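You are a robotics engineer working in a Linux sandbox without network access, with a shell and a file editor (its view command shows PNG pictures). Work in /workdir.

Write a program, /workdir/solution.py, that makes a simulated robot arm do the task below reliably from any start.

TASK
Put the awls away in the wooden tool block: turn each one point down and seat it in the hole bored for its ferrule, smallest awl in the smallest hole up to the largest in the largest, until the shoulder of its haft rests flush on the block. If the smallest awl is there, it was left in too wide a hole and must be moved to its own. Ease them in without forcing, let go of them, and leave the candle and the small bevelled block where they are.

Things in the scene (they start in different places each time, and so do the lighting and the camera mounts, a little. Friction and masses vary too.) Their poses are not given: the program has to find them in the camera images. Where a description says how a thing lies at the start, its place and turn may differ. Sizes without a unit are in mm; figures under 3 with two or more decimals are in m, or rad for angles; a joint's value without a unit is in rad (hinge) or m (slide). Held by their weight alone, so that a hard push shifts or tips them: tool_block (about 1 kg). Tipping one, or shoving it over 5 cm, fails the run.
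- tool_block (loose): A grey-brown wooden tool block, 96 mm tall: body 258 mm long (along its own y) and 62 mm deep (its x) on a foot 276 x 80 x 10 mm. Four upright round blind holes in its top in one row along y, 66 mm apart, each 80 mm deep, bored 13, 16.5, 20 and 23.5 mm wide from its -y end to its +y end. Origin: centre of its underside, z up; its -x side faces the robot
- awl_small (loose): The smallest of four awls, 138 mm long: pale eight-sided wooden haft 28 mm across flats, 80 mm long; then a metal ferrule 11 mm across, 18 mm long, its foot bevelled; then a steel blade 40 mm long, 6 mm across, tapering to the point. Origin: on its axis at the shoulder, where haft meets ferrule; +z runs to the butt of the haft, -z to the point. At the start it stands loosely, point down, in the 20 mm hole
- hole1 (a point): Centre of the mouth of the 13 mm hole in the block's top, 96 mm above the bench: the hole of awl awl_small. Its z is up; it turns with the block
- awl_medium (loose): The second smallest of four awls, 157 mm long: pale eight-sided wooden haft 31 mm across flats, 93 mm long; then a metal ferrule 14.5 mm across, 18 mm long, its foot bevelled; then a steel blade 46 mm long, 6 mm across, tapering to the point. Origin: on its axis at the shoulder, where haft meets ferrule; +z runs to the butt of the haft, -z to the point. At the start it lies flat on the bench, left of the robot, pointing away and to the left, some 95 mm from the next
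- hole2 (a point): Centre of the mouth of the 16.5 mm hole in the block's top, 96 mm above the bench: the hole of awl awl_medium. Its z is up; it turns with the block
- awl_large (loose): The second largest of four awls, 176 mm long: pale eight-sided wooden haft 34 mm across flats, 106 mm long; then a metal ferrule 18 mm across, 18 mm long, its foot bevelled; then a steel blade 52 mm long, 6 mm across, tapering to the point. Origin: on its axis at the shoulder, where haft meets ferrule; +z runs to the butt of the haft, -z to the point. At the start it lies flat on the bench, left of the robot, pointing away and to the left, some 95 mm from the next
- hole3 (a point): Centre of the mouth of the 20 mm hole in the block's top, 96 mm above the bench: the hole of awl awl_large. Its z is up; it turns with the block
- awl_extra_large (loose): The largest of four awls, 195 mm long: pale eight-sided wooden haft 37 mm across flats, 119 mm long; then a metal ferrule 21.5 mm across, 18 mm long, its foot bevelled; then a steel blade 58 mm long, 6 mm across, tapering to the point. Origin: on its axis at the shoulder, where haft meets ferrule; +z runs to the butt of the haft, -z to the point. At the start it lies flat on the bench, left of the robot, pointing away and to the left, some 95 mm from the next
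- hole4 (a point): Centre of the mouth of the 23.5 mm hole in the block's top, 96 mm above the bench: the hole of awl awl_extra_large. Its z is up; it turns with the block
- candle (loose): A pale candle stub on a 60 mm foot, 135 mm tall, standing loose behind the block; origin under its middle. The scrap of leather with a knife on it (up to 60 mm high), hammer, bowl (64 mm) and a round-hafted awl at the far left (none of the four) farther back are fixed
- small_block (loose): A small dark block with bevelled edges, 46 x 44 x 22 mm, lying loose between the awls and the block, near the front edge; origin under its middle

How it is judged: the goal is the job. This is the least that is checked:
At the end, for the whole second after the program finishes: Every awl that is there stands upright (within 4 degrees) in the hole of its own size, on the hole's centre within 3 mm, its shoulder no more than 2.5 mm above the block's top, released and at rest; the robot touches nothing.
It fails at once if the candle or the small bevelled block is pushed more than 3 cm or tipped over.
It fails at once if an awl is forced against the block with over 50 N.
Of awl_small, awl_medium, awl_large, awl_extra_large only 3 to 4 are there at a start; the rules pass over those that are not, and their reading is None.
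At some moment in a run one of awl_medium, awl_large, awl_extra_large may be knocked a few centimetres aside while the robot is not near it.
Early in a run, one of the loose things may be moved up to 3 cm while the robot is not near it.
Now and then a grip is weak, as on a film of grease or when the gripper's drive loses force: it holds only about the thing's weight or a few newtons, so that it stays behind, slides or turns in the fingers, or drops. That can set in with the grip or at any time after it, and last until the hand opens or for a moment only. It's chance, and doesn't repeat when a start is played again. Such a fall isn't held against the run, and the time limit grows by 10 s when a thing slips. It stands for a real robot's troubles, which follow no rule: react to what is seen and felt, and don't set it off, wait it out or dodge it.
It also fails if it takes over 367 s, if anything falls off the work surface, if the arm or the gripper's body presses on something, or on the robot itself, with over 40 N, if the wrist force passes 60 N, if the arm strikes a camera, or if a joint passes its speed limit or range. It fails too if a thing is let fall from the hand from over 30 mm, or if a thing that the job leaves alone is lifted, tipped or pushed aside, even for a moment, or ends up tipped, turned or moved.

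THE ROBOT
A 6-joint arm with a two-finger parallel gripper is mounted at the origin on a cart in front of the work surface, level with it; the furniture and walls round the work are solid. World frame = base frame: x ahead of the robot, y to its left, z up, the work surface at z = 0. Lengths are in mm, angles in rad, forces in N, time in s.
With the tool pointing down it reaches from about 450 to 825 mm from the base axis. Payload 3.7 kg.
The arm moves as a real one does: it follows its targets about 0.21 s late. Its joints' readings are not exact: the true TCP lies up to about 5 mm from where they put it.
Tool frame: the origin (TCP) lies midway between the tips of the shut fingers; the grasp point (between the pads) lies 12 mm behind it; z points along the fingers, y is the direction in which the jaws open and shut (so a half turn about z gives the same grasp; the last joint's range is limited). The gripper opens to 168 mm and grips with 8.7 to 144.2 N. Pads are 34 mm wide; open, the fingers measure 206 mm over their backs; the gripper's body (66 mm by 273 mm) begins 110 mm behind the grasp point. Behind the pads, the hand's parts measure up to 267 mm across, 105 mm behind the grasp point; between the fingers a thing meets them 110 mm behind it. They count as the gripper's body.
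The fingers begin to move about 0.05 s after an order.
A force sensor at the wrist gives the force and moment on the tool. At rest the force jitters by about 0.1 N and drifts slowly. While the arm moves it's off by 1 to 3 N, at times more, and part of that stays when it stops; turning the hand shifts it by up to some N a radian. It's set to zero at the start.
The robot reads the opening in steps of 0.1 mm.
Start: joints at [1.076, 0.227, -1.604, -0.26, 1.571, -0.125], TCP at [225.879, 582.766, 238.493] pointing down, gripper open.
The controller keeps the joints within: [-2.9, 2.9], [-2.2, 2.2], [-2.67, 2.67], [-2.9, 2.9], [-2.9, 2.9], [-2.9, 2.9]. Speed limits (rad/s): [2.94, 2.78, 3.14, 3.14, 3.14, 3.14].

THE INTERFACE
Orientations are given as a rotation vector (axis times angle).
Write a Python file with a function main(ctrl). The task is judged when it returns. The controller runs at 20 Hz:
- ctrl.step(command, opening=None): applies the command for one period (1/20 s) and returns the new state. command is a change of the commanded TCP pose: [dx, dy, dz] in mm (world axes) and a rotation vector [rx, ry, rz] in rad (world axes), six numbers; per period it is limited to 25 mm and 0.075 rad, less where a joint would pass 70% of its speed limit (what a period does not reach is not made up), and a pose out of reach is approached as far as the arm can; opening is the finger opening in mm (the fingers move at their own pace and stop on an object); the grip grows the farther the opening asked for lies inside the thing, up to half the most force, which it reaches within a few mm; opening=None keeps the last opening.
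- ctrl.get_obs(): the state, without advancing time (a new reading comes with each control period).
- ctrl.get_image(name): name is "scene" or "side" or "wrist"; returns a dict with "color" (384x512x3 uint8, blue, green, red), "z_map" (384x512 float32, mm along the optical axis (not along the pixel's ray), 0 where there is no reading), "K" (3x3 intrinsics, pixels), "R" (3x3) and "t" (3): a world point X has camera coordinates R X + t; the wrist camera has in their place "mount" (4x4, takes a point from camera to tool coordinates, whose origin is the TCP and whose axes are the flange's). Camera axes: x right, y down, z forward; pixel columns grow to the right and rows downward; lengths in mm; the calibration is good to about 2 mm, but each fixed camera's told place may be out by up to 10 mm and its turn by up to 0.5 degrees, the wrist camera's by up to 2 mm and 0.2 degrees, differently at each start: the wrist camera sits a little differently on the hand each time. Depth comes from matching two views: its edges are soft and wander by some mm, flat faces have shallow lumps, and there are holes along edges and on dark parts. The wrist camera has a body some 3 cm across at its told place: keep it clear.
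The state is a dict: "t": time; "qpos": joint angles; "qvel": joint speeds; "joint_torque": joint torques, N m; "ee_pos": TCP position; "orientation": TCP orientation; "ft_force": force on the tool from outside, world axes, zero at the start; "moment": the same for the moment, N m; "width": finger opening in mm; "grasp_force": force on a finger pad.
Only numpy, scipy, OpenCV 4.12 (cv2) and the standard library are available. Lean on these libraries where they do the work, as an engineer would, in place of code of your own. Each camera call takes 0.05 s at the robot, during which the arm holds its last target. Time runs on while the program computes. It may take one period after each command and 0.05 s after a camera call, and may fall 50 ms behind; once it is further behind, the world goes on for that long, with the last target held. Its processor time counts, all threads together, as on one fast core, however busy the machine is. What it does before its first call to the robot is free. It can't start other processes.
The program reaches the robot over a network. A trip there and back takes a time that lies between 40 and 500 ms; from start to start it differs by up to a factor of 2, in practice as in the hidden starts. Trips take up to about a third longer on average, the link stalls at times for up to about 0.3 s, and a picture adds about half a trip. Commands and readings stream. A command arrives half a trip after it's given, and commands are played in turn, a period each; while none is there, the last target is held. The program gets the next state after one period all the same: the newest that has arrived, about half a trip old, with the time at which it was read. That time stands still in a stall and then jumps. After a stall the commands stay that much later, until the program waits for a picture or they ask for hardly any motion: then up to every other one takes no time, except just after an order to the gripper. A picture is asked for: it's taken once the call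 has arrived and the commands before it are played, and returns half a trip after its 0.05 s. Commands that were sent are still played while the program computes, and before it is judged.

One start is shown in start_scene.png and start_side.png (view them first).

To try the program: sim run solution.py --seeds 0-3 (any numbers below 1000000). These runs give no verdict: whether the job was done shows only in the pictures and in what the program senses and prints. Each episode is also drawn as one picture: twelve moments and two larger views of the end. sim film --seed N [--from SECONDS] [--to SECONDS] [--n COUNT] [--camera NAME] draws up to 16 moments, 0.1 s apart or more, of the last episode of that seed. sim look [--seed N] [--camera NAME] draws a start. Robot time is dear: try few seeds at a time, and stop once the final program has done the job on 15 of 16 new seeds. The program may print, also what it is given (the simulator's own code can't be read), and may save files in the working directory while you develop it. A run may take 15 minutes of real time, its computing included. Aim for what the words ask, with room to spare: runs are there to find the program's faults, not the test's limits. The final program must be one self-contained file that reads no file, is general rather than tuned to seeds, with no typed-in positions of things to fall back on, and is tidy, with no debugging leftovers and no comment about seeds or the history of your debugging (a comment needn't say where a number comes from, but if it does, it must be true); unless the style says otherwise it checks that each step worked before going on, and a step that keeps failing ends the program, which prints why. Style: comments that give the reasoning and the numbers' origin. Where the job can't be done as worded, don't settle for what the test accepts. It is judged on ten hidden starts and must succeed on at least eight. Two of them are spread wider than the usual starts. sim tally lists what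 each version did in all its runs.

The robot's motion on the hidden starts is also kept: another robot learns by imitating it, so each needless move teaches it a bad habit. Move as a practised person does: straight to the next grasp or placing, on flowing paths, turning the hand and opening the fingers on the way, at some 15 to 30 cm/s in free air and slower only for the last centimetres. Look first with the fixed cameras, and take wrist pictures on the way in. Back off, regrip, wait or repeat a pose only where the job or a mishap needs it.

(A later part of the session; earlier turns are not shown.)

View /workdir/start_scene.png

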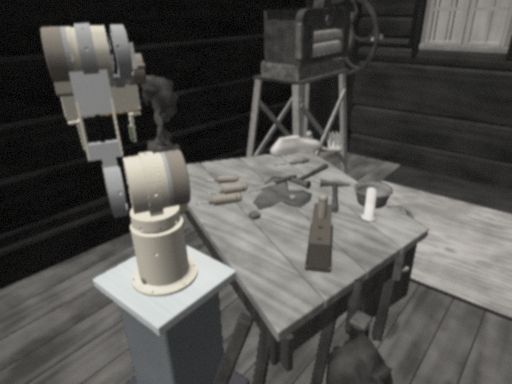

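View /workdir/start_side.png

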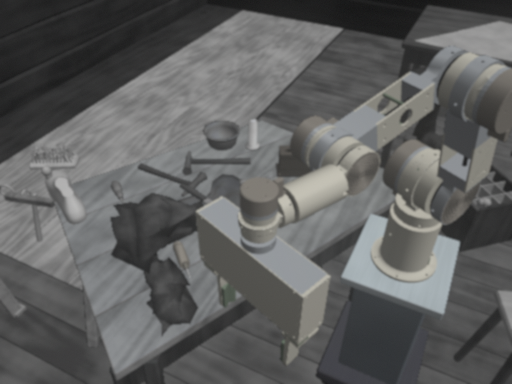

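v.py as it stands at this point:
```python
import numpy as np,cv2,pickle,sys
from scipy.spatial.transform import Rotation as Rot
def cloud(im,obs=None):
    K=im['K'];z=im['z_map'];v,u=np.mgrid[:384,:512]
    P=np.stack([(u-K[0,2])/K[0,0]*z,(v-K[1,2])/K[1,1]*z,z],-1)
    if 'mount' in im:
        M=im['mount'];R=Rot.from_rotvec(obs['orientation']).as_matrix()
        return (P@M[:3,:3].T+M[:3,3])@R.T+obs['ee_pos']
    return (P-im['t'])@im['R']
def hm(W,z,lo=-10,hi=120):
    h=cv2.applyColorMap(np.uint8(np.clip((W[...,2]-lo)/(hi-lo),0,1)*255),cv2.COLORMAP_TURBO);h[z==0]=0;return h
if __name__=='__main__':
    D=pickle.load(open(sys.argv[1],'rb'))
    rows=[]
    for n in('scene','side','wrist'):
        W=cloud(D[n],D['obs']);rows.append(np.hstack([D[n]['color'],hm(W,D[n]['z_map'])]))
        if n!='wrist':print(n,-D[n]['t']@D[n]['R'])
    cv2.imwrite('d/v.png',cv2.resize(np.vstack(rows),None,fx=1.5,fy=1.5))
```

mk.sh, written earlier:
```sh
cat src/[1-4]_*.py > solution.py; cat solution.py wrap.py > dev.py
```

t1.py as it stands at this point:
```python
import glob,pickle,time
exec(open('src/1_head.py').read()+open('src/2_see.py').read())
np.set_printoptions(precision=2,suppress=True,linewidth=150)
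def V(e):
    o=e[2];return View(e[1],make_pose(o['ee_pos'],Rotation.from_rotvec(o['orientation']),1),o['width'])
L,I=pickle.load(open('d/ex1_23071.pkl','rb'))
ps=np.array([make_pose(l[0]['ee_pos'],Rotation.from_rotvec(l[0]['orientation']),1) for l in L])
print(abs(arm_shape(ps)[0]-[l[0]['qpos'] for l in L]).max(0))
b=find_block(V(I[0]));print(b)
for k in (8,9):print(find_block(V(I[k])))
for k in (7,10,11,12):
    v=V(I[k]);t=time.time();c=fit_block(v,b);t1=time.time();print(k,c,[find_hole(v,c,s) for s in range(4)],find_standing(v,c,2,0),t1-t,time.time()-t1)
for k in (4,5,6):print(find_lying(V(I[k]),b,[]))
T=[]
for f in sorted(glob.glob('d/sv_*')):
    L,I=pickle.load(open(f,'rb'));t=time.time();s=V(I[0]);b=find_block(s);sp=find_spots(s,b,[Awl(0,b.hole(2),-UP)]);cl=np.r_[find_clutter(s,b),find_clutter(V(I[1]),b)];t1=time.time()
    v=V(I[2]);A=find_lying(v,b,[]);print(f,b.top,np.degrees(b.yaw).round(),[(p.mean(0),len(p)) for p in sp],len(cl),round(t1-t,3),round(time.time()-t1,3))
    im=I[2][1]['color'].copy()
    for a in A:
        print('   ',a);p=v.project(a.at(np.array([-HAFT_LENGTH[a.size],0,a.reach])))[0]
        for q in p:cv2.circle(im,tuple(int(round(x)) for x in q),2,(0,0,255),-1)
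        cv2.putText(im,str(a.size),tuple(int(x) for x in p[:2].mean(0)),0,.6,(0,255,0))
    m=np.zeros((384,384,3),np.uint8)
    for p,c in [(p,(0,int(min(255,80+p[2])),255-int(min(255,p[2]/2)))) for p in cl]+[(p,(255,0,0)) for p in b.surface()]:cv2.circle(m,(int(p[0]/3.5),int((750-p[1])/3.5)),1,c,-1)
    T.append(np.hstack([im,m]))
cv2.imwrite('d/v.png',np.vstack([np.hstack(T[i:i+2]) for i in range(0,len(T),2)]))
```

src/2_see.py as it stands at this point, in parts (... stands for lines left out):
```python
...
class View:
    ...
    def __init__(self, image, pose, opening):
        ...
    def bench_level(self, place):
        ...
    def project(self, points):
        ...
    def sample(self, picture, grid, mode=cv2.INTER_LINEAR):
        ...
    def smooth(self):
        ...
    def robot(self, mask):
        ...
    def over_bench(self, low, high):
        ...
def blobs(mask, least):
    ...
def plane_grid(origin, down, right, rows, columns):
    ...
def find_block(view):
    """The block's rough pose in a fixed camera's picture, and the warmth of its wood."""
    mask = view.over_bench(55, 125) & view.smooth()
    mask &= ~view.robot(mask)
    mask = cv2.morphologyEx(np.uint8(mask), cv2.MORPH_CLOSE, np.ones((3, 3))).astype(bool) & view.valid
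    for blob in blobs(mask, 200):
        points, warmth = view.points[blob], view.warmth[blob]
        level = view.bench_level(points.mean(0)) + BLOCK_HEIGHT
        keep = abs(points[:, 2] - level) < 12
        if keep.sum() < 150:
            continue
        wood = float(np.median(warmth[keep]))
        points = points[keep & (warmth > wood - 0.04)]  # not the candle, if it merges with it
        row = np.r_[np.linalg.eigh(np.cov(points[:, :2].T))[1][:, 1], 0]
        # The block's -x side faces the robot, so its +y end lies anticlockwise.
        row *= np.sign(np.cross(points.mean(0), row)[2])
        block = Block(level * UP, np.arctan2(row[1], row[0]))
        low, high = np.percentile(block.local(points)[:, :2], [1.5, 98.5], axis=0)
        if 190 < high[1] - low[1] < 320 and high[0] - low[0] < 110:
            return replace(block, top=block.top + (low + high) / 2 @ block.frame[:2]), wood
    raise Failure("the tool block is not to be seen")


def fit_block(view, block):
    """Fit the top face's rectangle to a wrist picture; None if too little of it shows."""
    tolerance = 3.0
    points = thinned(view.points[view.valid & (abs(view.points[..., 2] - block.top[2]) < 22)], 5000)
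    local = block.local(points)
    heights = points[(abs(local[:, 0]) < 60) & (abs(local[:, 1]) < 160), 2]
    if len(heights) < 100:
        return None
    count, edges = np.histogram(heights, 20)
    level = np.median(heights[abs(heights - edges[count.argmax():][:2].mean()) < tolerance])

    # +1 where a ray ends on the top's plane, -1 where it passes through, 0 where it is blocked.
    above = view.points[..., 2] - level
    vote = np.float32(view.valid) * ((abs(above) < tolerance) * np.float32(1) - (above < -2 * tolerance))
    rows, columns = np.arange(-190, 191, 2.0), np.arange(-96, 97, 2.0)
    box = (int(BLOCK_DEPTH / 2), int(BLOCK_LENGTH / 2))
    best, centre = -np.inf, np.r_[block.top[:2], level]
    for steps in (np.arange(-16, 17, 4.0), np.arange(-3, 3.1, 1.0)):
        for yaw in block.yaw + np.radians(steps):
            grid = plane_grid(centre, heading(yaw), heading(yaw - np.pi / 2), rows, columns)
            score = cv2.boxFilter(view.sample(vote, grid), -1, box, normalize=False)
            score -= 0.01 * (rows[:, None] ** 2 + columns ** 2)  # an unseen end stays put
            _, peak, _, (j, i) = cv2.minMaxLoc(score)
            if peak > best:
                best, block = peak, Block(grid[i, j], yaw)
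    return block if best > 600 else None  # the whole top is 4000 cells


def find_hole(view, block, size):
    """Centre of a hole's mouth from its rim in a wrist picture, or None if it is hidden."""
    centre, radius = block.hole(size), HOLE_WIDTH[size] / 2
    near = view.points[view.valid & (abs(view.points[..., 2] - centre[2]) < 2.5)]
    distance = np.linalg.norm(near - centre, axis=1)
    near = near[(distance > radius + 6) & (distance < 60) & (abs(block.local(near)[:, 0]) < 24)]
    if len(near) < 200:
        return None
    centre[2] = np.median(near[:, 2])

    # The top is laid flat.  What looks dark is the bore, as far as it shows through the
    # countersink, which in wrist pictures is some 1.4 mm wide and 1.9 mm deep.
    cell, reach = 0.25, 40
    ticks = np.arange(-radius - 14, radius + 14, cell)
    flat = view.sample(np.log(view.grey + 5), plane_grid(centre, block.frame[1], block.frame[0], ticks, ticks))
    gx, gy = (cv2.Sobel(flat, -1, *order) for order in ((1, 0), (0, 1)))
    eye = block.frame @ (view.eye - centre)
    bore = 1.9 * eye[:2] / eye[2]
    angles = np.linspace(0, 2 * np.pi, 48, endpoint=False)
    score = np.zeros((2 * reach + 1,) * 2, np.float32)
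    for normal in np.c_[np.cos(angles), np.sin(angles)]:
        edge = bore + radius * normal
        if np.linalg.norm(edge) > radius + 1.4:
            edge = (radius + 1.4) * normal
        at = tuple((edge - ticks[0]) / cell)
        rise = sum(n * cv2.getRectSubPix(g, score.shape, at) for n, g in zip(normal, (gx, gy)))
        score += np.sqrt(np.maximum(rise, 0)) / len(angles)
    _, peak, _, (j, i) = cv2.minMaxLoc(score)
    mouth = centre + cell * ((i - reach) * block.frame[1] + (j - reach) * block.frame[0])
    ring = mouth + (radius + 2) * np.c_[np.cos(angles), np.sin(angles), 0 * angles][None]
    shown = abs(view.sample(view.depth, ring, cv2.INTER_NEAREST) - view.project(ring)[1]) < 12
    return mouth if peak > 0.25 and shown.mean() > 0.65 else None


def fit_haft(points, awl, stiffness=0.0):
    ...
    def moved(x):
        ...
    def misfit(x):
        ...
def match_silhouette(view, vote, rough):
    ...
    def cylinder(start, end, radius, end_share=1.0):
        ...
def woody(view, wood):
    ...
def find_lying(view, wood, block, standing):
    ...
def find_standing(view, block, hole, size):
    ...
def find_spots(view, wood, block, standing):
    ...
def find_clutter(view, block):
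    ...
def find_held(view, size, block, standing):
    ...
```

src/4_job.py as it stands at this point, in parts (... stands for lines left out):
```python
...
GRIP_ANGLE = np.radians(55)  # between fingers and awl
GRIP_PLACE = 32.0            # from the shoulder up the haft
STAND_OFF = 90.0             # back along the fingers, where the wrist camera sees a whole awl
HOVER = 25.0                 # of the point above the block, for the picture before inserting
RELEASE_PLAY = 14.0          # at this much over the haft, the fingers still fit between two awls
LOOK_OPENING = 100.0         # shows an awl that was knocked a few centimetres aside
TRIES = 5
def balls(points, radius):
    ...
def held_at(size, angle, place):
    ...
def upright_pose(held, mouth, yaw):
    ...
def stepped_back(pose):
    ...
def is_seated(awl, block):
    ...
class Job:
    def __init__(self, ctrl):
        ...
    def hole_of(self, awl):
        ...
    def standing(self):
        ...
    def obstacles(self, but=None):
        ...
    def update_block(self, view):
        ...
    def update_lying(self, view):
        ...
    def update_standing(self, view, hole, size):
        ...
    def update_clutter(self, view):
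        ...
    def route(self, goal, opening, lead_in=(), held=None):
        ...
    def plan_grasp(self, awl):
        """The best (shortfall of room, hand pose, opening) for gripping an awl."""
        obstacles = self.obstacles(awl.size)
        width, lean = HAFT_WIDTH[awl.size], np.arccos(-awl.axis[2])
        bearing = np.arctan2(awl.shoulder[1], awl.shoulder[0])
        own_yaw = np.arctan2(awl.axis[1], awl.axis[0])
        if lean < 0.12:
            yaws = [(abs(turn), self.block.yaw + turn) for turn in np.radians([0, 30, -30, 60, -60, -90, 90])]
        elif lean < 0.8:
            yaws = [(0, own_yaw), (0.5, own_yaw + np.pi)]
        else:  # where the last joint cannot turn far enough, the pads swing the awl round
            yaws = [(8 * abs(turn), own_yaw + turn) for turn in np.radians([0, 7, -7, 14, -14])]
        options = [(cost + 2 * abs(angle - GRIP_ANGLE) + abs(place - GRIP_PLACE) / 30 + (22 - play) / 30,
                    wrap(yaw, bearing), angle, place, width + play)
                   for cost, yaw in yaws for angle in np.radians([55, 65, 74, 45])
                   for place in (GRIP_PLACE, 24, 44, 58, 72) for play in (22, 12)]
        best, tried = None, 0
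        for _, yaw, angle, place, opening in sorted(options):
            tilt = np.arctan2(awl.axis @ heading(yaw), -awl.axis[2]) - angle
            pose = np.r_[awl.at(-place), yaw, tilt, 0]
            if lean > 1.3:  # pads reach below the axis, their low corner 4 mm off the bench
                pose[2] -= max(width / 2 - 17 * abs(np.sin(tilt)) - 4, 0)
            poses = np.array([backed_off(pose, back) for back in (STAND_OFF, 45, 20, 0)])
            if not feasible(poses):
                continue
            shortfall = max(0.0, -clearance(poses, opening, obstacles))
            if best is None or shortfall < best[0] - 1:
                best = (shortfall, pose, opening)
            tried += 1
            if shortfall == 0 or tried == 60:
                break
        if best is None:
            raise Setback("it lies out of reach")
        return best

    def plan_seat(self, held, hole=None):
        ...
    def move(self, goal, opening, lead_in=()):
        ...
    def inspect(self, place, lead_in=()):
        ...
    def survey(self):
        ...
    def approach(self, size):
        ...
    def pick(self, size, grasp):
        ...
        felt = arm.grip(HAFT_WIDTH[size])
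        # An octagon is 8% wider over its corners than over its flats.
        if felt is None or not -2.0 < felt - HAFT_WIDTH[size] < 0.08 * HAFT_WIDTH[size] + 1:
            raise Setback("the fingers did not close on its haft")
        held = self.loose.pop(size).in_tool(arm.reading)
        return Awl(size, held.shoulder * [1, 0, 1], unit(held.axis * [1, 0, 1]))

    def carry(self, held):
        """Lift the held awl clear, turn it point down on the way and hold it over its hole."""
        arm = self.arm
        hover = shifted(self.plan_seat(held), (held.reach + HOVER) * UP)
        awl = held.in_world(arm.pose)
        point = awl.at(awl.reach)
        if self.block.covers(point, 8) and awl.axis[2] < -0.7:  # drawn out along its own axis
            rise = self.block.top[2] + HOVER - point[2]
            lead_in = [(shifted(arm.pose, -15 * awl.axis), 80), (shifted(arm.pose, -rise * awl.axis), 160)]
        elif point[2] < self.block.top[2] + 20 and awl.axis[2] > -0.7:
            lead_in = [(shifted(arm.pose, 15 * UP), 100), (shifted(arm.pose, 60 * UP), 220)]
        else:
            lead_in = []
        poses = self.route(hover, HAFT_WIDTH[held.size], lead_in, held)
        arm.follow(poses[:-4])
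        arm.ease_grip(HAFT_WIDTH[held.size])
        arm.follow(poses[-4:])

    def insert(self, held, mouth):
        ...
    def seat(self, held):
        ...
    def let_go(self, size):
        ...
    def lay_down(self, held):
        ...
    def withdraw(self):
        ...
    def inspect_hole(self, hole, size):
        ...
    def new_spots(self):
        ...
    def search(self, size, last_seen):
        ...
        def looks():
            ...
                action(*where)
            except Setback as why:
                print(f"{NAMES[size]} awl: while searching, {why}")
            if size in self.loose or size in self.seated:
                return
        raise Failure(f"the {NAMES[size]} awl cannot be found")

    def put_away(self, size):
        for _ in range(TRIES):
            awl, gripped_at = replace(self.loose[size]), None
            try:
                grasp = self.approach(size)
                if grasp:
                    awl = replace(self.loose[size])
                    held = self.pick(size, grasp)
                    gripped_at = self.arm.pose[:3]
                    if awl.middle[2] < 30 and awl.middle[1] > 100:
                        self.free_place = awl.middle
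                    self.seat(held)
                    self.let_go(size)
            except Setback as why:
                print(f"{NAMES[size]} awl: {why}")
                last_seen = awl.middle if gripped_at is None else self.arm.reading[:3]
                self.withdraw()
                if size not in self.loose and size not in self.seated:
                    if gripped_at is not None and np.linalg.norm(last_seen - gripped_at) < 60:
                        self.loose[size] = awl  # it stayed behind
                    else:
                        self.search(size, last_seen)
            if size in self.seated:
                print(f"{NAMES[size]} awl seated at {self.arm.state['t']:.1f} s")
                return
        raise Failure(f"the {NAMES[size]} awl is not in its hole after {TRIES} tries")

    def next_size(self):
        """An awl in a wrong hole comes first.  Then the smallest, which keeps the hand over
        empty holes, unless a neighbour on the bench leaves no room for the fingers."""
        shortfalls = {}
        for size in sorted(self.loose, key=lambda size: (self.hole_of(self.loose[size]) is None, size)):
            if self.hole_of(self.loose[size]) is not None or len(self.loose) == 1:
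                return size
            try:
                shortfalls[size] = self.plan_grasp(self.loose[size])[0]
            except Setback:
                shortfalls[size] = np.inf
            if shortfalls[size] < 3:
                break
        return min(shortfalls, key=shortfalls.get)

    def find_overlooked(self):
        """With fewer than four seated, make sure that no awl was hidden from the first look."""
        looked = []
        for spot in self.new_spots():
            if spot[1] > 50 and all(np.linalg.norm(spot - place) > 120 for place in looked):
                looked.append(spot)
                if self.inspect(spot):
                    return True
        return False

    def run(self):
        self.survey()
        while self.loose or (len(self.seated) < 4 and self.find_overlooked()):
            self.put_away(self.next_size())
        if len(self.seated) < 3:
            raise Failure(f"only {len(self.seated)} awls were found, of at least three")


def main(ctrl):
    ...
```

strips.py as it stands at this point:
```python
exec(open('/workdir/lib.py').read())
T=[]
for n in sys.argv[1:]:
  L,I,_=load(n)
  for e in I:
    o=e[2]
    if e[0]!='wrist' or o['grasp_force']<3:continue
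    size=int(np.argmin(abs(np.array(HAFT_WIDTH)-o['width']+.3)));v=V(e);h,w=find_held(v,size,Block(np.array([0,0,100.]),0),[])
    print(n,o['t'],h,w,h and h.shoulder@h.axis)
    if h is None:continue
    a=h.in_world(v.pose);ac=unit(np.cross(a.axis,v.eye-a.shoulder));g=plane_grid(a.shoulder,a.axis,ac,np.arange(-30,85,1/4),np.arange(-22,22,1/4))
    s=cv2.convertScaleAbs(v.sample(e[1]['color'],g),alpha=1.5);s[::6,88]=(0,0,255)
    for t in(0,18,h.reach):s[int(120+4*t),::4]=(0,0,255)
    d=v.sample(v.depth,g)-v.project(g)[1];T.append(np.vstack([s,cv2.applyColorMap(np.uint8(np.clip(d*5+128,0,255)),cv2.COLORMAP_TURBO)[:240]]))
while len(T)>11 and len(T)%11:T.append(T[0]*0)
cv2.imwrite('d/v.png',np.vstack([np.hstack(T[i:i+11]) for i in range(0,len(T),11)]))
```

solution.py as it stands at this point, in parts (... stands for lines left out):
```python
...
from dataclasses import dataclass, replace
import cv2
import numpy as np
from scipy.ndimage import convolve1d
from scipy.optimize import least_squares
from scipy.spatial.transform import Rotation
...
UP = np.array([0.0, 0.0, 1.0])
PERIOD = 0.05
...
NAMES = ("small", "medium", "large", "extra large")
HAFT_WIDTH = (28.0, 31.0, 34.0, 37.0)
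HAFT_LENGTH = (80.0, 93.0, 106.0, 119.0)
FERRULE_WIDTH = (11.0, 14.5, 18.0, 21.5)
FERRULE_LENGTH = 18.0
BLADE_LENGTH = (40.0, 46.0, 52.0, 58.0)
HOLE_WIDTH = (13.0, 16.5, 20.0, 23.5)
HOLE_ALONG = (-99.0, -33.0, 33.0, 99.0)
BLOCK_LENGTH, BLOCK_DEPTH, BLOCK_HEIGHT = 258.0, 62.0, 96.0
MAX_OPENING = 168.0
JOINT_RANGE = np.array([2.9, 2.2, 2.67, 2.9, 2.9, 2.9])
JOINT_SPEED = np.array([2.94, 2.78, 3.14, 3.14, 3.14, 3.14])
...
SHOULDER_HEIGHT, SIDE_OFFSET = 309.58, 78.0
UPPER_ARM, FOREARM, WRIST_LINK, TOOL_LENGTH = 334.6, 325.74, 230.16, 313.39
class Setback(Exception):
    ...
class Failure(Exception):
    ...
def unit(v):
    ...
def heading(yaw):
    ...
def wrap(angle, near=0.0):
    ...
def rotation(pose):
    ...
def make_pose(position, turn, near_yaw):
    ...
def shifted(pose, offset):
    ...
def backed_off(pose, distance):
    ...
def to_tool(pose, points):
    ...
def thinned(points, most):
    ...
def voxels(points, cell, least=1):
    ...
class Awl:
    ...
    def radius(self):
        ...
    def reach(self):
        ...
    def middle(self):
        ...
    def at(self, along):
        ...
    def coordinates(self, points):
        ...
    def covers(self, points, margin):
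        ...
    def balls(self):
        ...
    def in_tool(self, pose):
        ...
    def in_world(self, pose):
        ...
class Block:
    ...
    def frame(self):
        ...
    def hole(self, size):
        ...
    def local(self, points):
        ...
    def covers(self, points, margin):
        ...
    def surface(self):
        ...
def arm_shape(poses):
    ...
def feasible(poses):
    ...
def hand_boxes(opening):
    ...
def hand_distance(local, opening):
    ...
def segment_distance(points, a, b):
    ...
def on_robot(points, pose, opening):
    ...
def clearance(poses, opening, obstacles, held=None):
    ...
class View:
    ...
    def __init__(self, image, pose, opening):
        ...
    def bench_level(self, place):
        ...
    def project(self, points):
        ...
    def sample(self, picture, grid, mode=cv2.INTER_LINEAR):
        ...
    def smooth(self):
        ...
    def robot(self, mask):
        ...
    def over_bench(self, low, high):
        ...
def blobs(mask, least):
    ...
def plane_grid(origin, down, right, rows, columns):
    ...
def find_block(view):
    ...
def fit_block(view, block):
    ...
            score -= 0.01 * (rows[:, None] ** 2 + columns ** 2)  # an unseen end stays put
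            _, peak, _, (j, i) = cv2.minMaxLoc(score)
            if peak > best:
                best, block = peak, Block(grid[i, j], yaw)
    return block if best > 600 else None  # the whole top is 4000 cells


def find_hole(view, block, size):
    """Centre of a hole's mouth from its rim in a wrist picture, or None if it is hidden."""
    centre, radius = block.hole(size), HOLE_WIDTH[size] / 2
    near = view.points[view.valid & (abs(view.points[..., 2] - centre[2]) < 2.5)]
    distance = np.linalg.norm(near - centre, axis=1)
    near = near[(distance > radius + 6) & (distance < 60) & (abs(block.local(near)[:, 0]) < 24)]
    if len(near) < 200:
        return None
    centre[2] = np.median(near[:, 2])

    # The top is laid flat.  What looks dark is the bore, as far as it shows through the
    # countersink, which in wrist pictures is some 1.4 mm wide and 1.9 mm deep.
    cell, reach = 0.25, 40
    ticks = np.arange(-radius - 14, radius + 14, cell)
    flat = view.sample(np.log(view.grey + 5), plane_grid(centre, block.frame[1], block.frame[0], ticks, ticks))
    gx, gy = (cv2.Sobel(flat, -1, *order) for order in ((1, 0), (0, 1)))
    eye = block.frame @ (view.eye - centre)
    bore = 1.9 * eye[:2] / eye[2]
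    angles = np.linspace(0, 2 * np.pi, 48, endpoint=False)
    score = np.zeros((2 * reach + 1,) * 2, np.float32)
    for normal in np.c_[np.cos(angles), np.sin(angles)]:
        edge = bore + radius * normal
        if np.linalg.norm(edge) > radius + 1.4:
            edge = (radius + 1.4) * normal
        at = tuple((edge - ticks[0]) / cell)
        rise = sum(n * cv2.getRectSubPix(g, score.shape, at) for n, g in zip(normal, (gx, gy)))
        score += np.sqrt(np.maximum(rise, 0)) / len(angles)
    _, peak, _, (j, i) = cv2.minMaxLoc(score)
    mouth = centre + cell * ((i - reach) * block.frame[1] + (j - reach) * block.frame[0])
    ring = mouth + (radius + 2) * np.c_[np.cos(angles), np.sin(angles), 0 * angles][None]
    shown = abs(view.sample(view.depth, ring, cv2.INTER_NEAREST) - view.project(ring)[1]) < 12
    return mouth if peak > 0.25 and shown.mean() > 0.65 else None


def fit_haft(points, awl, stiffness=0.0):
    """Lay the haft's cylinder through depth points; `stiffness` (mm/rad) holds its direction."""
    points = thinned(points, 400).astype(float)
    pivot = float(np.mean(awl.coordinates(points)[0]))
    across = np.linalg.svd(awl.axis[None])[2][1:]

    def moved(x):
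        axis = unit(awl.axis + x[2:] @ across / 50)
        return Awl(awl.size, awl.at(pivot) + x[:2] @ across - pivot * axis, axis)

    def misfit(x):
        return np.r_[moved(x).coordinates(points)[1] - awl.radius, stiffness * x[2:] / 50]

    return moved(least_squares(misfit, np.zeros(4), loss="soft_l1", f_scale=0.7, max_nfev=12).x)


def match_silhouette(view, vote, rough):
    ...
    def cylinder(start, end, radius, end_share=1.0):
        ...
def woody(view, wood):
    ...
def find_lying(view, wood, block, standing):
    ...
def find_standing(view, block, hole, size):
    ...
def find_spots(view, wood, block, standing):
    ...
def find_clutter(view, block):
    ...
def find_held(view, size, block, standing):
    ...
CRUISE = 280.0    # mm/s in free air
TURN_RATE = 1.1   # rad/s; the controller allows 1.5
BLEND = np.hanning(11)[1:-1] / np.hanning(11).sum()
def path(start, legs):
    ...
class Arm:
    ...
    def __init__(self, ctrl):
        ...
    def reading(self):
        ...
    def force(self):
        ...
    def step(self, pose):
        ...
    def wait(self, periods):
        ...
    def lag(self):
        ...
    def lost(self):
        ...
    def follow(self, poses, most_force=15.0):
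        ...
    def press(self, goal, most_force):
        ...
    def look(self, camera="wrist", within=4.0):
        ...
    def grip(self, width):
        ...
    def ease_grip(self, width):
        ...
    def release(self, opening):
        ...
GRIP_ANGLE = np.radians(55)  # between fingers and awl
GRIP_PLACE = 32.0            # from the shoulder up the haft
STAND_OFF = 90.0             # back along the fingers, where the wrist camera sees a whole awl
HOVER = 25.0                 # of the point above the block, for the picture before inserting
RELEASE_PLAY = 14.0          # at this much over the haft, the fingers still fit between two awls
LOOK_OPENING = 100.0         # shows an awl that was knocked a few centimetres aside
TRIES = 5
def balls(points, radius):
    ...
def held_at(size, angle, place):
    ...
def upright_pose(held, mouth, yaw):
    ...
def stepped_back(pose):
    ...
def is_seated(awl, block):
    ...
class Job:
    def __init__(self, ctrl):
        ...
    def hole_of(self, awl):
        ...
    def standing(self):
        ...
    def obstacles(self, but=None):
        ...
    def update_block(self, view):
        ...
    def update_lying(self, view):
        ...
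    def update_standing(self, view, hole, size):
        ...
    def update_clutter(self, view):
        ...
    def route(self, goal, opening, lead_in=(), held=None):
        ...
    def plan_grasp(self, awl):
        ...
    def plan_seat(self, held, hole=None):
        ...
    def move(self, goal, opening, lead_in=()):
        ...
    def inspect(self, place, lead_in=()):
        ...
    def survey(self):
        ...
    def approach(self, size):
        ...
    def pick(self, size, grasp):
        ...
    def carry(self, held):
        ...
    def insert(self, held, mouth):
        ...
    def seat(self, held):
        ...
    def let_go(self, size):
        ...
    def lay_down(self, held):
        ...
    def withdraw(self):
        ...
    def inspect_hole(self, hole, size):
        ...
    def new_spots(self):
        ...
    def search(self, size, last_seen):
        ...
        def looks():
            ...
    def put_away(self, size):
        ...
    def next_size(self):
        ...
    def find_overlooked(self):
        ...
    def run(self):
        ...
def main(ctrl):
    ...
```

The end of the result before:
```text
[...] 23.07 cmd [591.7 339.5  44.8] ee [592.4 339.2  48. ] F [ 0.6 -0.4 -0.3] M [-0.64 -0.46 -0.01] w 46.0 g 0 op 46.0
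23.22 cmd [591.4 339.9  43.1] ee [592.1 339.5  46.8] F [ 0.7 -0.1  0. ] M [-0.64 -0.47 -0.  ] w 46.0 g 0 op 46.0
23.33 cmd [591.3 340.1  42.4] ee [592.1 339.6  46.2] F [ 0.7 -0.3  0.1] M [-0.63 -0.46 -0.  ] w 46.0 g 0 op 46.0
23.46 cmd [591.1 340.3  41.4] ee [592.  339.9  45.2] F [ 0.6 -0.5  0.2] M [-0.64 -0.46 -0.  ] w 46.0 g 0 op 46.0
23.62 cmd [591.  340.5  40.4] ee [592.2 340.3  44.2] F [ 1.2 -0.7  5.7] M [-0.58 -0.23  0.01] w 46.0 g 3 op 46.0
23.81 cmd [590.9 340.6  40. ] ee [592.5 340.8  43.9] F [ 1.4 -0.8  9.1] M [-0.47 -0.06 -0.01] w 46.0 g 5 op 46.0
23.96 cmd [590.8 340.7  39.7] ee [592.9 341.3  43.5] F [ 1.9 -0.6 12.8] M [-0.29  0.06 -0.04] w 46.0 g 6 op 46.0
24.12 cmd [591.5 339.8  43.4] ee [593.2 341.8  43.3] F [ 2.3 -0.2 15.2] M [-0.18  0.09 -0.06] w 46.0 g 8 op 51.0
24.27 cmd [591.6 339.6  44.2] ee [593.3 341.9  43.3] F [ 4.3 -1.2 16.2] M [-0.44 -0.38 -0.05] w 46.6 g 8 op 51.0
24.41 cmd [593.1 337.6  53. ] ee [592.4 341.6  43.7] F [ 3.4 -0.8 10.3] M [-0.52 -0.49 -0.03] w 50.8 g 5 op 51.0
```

```bash
cd /workdir; python3 - <<'E'
s=open('src/2_see.py').read()
def rep(a,b):
    global s
    assert a in s,a
    s=s.replace(a,b)
def cut(a,b,new):
    global s
    i=s.index(a);j=s.index(b,i) if b else len(s);s=s[:i]+new+s[j:]
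rep('''        if 190 < high[1] - low[1] < 320 and high[0] - low[0] < 110:
            return replace(block, top=block.top + (low + high) / 2 @ block.frame[:2]), wood
''','''        if 120 < high[1] - low[1] < 320 and high[0] - low[0] < 110:
            # The standing awl may hide the far end, so the length is counted from the near one.
            half = BLOCK_LENGTH / 2 - 4
            along = low[1] + half if block.local(view.eye)[1] < low[1] + half else high[1] - half
            return replace(block, top=block.top + [(low[0] + high[0]) / 2, along] @ block.frame[:2]), wood
''')
rep("box, normalize=False)","box, normalize=False, borderType=cv2.BORDER_CONSTANT)")
rep("np.arange(-190, 191, 2.0), np.arange(-96, 97, 2.0)","np.arange(-200, 201, 2.0), np.arange(-100, 101, 2.0)")
rep("peak > 0.25","peak > 0.3")
open('src/2_see.py','w').write(s)

s=open('src/4_job.py').read()
rep("if shortfall == 0 or tried == 60:","if shortfall < 1 or tried == 60:")
rep('''    def carry(self''','''    def draw_clear(self, size):
        """Take an awl that is hemmed in by its blade, where there is room, and slide it aside."""
        arm, awl = self.arm, self.loose[size]
        yaw = wrap(np.arctan2(awl.axis[1], awl.axis[0]), arm.pose[3])
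        pose = np.r_[awl.at(FERRULE_LENGTH + 22) - 7 * UP, yaw, 0.15, 0]
        obstacles = self.obstacles(size)
        ways = [sign * 35 * heading(yaw + np.pi / 2) for sign in (1, -1)]

        def room(way):
            return min(clearance(shifted(pose, way)[None], 50, obstacles, awl.in_tool(pose)), 50)

        if not feasible(pose[None]) or clearance(pose[None], 16, obstacles) < -4:
            return False
        aside = shifted(pose, max(ways, key=room))
        self.move(shifted(pose, 55 * UP), 16)
        arm.follow(path(arm.pose, [(shifted(pose, 35 * UP), 80)]))
        if not arm.press(pose, 10) or arm.grip(12) is None:
            raise Setback("its blade could not be taken")
        arm.follow(path(arm.pose, [(aside, 70)]))
        arm.release(20)
        arm.follow(path(arm.pose, [(shifted(aside, 60 * UP), 200)]))
        awl.shoulder = awl.shoulder + (aside - pose)[:3]
        return True

    def carry(self''')
cut("    def put_away","    def find_overlooked",'''    def put_away(self, size):
        """One try at an awl; afterwards it is seated, or loose with its place known."""
        awl, gripped_at = replace(self.loose[size]), None
        try:
            grasp = self.approach(size)
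            if grasp is None:
                return
            awl = replace(self.loose[size])
            if grasp[0] > 3 and self.next_size() != size:
                return  # its neighbour is better taken first
            if grasp[0] > 7 and self.hole_of(awl) is None and self.draw_clear(size):
                return
            held = self.pick(size, grasp)
            gripped_at = self.arm.pose[:3]
            if awl.middle[2] < 30 and awl.middle[1] > 100:
                self.free_place = awl.middle
            self.seat(held)
            self.let_go(size)
        except Setback as why:
            print(f"{NAMES[size]} awl: {why}")
            last_seen = awl.middle if gripped_at is None else self.arm.reading[:3]
            self.withdraw()
            if size in self.loose or size in self.seated:
                return
            if gripped_at is not None and np.linalg.norm(last_seen - gripped_at) < 60:
                self.loose[size] = awl  # it stayed behind
            else:
                self.search(size, last_seen)

    def next_size(self):
        """An awl in a wrong hole comes first.  Then the smallest, which keeps the hand over
        empty holes, unless a neighbour on the bench leaves no room for the fingers."""
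        shortfalls = {}
        for size in sorted(self.loose, key=lambda size: (self.hole_of(self.loose[size]) is None, size)):
            if self.hole_of(self.loose[size]) is not None or len(self.loose) == 1:
                return size
            try:
                shortfalls[size] = self.plan_grasp(self.loose[size])[0]
            except Setback:
                shortfalls[size] = np.inf
            if shortfalls[size] < 3:
                return size
        # All are hemmed in: the one whose point sticks out farthest has room at its blade.
        if min(shortfalls.values()) > 7:
            others = {size: self.obstacles(size)[:, :3] for size in shortfalls}
            blades = {size: self.loose[size].at(FERRULE_LENGTH + 15) for size in shortfalls}
            return max(shortfalls, key=lambda size: np.linalg.norm(others[size] - blades[size], axis=1).min())
        return min(shortfalls, key=shortfalls.get)

''')
rep('''        while self.loose or (len(self.seated) < 4 and self.find_overlooked()):
            self.put_away(self.next_size())
''','''        tries = [0] * 4
        while self.loose or (len(self.seated) < 4 and self.find_overlooked()):
            size = self.next_size()
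            if tries[size] == TRIES:
                raise Failure(f"the {NAMES[size]} awl is not in its hole after {TRIES} tries")
            tries[size] += 1
            self.put_away(size)
            if size in self.seated:
                print(f"{NAMES[size]} awl seated at {self.arm.state['t']:.1f} s")
''')
rep("TRIES = 5","TRIES = 6")
open('src/4_job.py','w').write(s)
E
sh mk.sh; python3 - <<'E'
exec(open('/workdir/lib.py').read())
for f in sorted(glob.glob('d/run_*')):
    L,I,_=pickle.load(open(f,'rb'));j=Job(Fake(I));b=j.block;print(f,b,round(j.wood,3),list(j.loose),np.array(j.spots).round().tolist())
    if len(I)>3:j.update_block(V(I[3]));print('    ',b.local(j.block.top),j.block.yaw-b.yaw,find_standing(V(I[3]),j.block,2,0))
E
for s in 33 25; do sim run dev.py --seeds $s; done 2>&1 | sed 's/array//g;s/np.float64//g'
```

```text
d/run_294650.pkl Block(top=array([ 476.93, -254.51,  100.8 ]), yaw=np.float64(0.9600769482972997)) 0.07 [0] [[432.0, 266.0, 32.0], [624.0, 279.0, 29.0]]
     [ 8.85 11.3  -1.  ] -0.05235987755982985 Awl(size=0, shoulder=array([ 512.83, -223.97,   99.45]), axis=array([-0.01,  0.01, -1.  ]))
d/run_299144.pkl Block(top=array([ 471.14, -296.26,   94.37]), yaw=np.float64(0.6966249140779068)) 0.106 [0] [[545.0, 313.0, 21.0]]
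     [12.65  7.35  3.31] -0.05235987755982985 Awl(size=0, shoulder=array([ 512.63, -281.42,   96.36]), axis=array([ 0.01, -0.  , -1.  ]))
d/run_299660.pkl Block(top=array([ 429.43, -312.33,   94.51]), yaw=np.float64(0.4444848345914534)) 0.026 [0] [[545.0, 313.0, 20.0], [544.0, 191.0, 19.0]]
d/run_299966.pkl Block(top=array([ 391.21, -222.13,   91.84]), yaw=np.float64(1.1671153410736237)) 0.071 [0] [[468.0, 238.0, 21.0], [604.0, 343.0, 21.0]]
     [ 6.52 -4.6   6.49] -0.05235987755982996 Awl(size=0, shoulder=array([ 410.78, -198.48,   97.23]), axis=array([ 0.02, -0.  , -1.  ]))
d/run_302211.pkl Block(top=array([ 506.14, -396.25,   89.4 ]), yaw=np.float64(0.3757224144531875)) 0.114 [0] [[513.0, 289.0, 14.0]]
d/run_303337.pkl Block(top=array([ 527.22, -369.05,   94.16]), yaw=np.float64(0.6186090137975808)) 0.086 [0] [[450.0, 161.0, 19.0], [569.0, 220.0, 17.0]]
     [12.86 10.06  6.06] -0.03490658503988653 Awl(size=0, shoulder=array([ 570.37, -353.48,  100.54]), axis=array([ 0.01, -0.01, -1.  ]))
seed 33: ran (6.13 s, 0.06 s of it while the program computed)
  peaks (forces smoothed over 0.04 s; joint_speed as a share of its limit): {'wrist_N': 2.24, 'joint_speed': 0.29}
  printed:
      3.7 inspect (([544.68, 251.61,  19.33], dtype=float32), {2})
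    small awl: there is no clear way to move
    small awl: there is no clear way to move
    small awl: there is no clear way to move
    small awl: there is no clear way to move
    small awl: there is no clear way to move
    small awl: there is no clear way to move
    stopped: the small awl is not in its hole after 6 tries
    d/run_299660.pkl
seed 33 drawn, picture: /workdir/pics/film_22_33.png
1 run
seed 25: ran (65.72 s, 0.63 s of it while the program computed)
  peaks (forces smoothed over 0.04 s; joint_speed as a share of its limit): {'wrist_N': 7.59, 'joint_speed': 0.56}
  printed:
      3.4 inspect (([513.46, 288.62,  13.6 ], dtype=float32), {1, 2, 3})
         check [121.29  49.83  -0.02] [ 0.   -0.01 -1.  ]
      6.6 approach (0, (0.0, ([ 545.03, -369.08,  131.5 ,    0.9 ,   -0.96,    0.  ]), 50.0))
      8.3 pick (([26.28,  0.  , 19.66]), ([0.82, 0.  , 0.57]), 27.6)
      14.7 insert (([26.78,  0.02, 19.55]), ([0.82, 0.01, 0.57]), ([ 424.69, -420.05,   99.55]), 'left', (1.2), ([-0.1 , -0.06, -0.29]), 28)
         check [-9.18 -5.51 -1.68] [ 0.  0. -1.]
    small awl seated at 16.0 s
      20.0 approach (1, (0.0, ([599.24, 342.69,  14.66,   2.82,   0.44,   0.  ]), 53.0))
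      21.8 pick (([30.83, -0.  , 10.99]), ([ 0.91, -0.  ,  0.42]), 30.5)
      30.1 insert (([32.09, -0.49, 11.83]), ([0.9 , 0.  , 0.43]), ([ 485.35, -395.32,   98.61]), 'left', (1.4), ([-0.15, -0.03,  0.11]), 21)
         check [-4.57 -7.67 -1.61] [ 0.02 -0.01 -1.  ]
    medium awl seated at 31.5 s
      35.1 approach (2, (0.0, ([465.85, 267.21,  15.93,   2.33,   0.61,   0.  ]), 56.0))
      37.0 pick (([27.66, -0.  , 16.45]), ([ 0.82, -0.  ,  0.57]), 33.6)
      47.4 insert (([27.59, -0.  , 16.26]), ([0.82, 0.01, 0.57]), ([ 548.23, -369.43,   99.3 ]), 'left', (1.2), ([-1.67, -1.26,  0.52]), 23)
         check [-4.73 -4.1  -0.69] [ 0.    0.01 -1.  ]
    large awl seated at 48.7 s
      52.6 approach (3, (0.0, ([471.92, 353.03,  16.74,   2.57,   0.61,   0.  ]), 59.0))
      54.3 pick (([28.62, -0.  , 15.29]), ([ 0.82, -0.  ,  0.57]), 36.6)
      62.9 insert (([28.65, -0.59, 15.67]), ([ 0.82, -0.  ,  0.57]), ([ 609.29, -346.39,   98.48]), 'left', (1.1), ([0.37, 0.48, 0.18]), 21)
         check [-2.09 -5.83 -1.86] [ 0.01  0.   -1.  ]
    extra large awl seated at 64.2 s
    done: every awl found is seated
    d/run_302211.pkl
seed 25 drawn, picture: /workdir/pics/film_23_25.png
1 run
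```

```bash
cd /workdir; python3 - <<'E'
exec(open('/workdir/lib.py').read())
from v import hm
T=[]
for n in (299660,302211):
    L,I,_=load(n);j=Job(Fake(I));v=V(I[2]);j.update_lying(v);print(j.loose,j.block,[round(e[2]['t'],1) for e in I]);j.arm.pose=v.pose
    a=j.loose[0]
    for turn in (0,.52):
        p=np.r_[a.at(-32),j.block.yaw+turn,-GRIP_ANGLE,0];P=np.array([backed_off(p,b) for b in(90,45,20,0)]);print(feasible(P),clearance(P,50,j.obstacles(0)),arm_shape(P)[0][0])
    print(j.plan_grasp(a));print(j.clutter[(j.clutter[:,2]>100)&(j.clutter[:,1]<300)])
    P=path(v.pose,[(stepped_back(j.plan_grasp(a)[1]),280)]);print(feasible(P),[round(clearance(x[None],100,j.obstacles())) for x in P[::3]])
    T.append(np.hstack([I[2][1]['color'],hm(v.points,v.depth,-10,50),cv2.applyColorMap(np.uint8(np.clip(v.warmth/.15+.4,0,1)*255),cv2.COLORMAP_TURBO)]))
cv2.imwrite('d/v.png',np.vstack(T))
E
```

View /workdir/d/v.png

```text
{0: Awl(size=0, shoulder=array([ 459.22, -298.14,   94.51]), axis=array([-0., -0., -1.])), 2: Awl(size=2, shoulder=array([508.89, 235.  ,  20.86]), axis=array([-0.85,  0.52,  0.  ]))} Block(top=array([ 429.43, -312.33,   94.51]), yaw=np.float64(0.4444848345914534)) [0.2, 0.5, 3.7]
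True 13.334087371826172 [-0.3   1.04 -0.4   0.94  0.98 -0.49]
True 12.297542572021484 [-0.16  0.46 -1.52  0.14  0.74 -0.88]
(0.0, array([ 459.22, -298.14,  126.51,    0.44,   -0.96,    0.  ]), 50.0)
[[ 659.66 -363.58  117.25   28.  ]
 [ 669.68 -363.58  113.28   28.  ]
 [ 650.82 -353.42  106.     28.  ]]
False [177, 179, 189, 192, 189, 187, 178, 165, 151, 143, 140, 142, 123, 108, 97, 82, 77, 77]
{0: Awl(size=0, shoulder=array([ 536.84, -384.14,   89.4 ]), axis=array([-0., -0., -1.])), 3: Awl(size=3, shoulder=array([469.16, 366.33,  21.34]), axis=array([-0.85,  0.53,  0.  ])), 2: Awl(size=2, shoulder=array([443.98, 290.15,  19.12]), axis=array([-0.68,  0.74,  0.  ])), 1: Awl(size=1, shoulder=array([570.41, 352.61,  18.09]), axis=array([-0.95,  0.31,  0.  ]))} Block(top=array([ 506.14, -396.25,   89.4 ]), yaw=np.float64(0.3757224144531875)) [0.2, 0.5, 3.4, 6.6, 10.7, 16.0, 20.0, 26.1, 31.5, 35.1, 41.0, 42.0, 43.0, 48.7, 52.6, 58.5, 64.2]
False 13.334087371826172 [-0.39   nan   nan   nan  0.97 -0.5 ]
True 12.297542572021484 [-0.27  0.78 -1.05  0.25  0.72 -0.93]
(0.0, array([ 536.84, -384.14,  121.4 ,    0.9 ,   -0.96,    0.  ]), 50.0)
[[ 717.44 -463.21  106.12   28.  ]]
True [150, 154, 167, 187, 185, 177, 172, 177, 192, 200, 172, 146, 120, 100, 86, 78, 77]
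```

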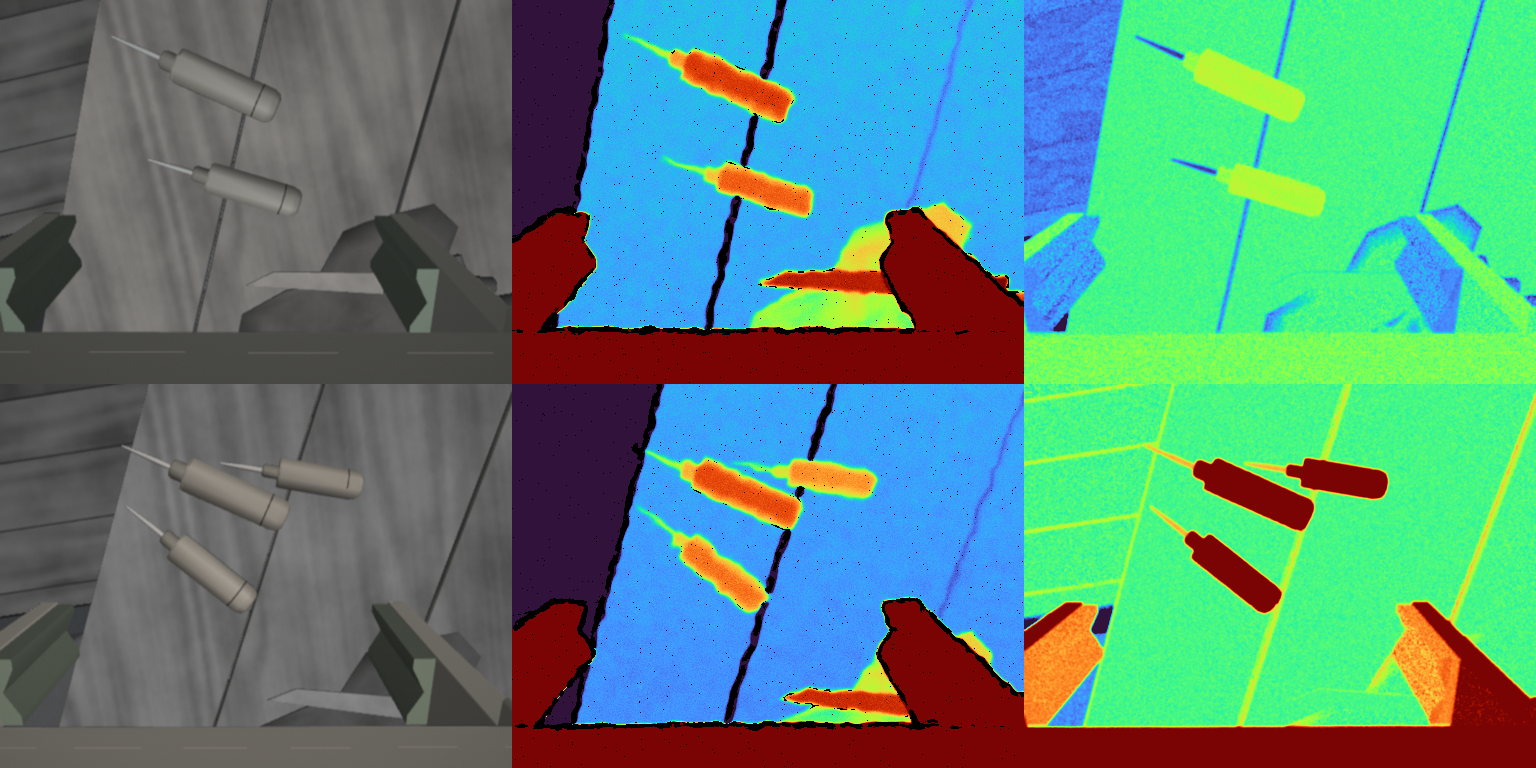

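```bash
cd /workdir; python3 - <<'E'
exec(open('/workdir/lib.py').read())
src=open('solution.py').read();i=src.index('def find_hole');exec(src[i:src.index('def fit_haft')].replace("    return mouth if peak","    print('   ',size,round(peak,2),shown.mean().round(2),mouth,centre)\n    return mouth if peak"))
L,I,_=load(302211);b=Block(np.array([517,-382.,99]),.38)
for k in (7,8,10,11,12,15):
    v=V(I[k]);c=fit_block(v,b);print(k,c,v.pose)
    for s in range(4):find_hole(v,c,s)
cv2.imwrite('d/v.png',np.hstack([I[k][1]['color'] for k in(7,10,12,15)]))
E
```

View /workdir/d/v.png

```text
7 Block(top=array([ 518.12, -379.4 ,   98.46]), yaw=np.float64(0.38)) [ 484.41 -397.13  222.3     0.81   -1.13   -0.  ]
    0 0.15 0.52 [ 416.99 -414.68   98.33] [ 426.18 -416.12   98.33]
    1 0.38 1.0 [ 485.24 -395.49   98.59] [ 487.47 -391.64   98.59]
    2 0.0 0.0 [ 535.77 -361.58   98.69] [ 548.76 -367.16   98.69]
8 Block(top=array([ 522.35, -373.55,  103.39]), yaw=np.float64(0.3625467074800567)) [ 539.37 -339.66  189.09    0.82   -1.13    0.  ]
    0 0.16 0.54 [ 419.73 -410.34  102.08] [ 429.79 -408.66  102.08]
    1 0.14 0.58 [ 484.12 -384.85  102.69] [ 491.5  -385.26  102.69]
    2 0.32 0.9 [ 548.14 -367.52  103.25] [ 553.21 -361.85  103.25]
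    3 0.43 0.85 [ 609.58 -343.41  103.58] [ 614.92 -338.44  103.58]
10 Block(top=array([ 527.4 , -375.69,   98.39]), yaw=np.float64(0.38)) [ 545.39 -371.95  226.94    0.81   -0.96   -0.  ]
    0 0.19 0.0 [ 428.31 -421.46   98.11] [ 435.46 -412.41   98.11]
    1 0.15 0.88 [ 504.18 -395.73   98.35] [ 496.76 -387.93   98.35]
    2 0.16 1.0 [ 549.78 -369.71   98.57] [ 558.05 -363.45   98.57]
    3 0.0 0.0 [ 606.34 -333.39   98.7 ] [ 619.34 -338.97   98.7 ]
11 Block(top=array([ 527.51, -375.87,  100.52]), yaw=np.float64(0.3625467074800567)) [ 557.52 -366.    225.53    0.83   -0.96    0.03]
    0 0.18 0.0 [ 428.08 -421.08   99.54] [ 434.95 -410.99   99.54]
    1 0.13 0.83 [ 504.88 -395.15  100.04] [ 496.66 -387.58  100.04]
    2 0.27 1.0 [ 549.46 -368.89  100.54] [ 558.37 -364.17  100.54]
    3 0.38 0.25 [ 629.7  -347.81  100.75] [ 620.08 -340.76  100.75]
12 Block(top=array([ 525.54, -376.43,   99.26]), yaw=np.float64(0.38)) [ 557.76 -365.81  228.      0.81   -0.96    0.  ]
    0 0.18 0.0 [ 426.69 -422.11   98.  ] [ 433.61 -413.15   98.  ]
    1 0.12 1.0 [ 503.3  -395.55   98.85] [ 494.9  -388.67   98.85]
    2 0.39 1.0 [ 547.65 -369.76   99.3 ] [ 556.19 -364.19   99.3 ]
    3 0.38 0.25 [ 609.69 -335.02   99.44] [ 617.48 -339.71   99.44]
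15 Block(top=array([ 519.32, -376.84,   98.17]), yaw=np.float64(0.3625467074800567)) [ 608.68 -348.08  233.48    1.25   -0.96   -0.  ]
    0 0.13 0.6 [ 439.65 -417.76   97.04] [ 426.76 -411.95   97.04]
    1 0.11 0.92 [ 497.41 -384.62   97.58] [ 488.47 -388.55   97.58]
    2 0.12 0.56 [ 544.76 -364.25   98.24] [ 550.18 -365.14   98.24]
    3 0.49 0.94 [ 609.39 -346.42   98.47] [ 611.89 -341.73   98.47]
```

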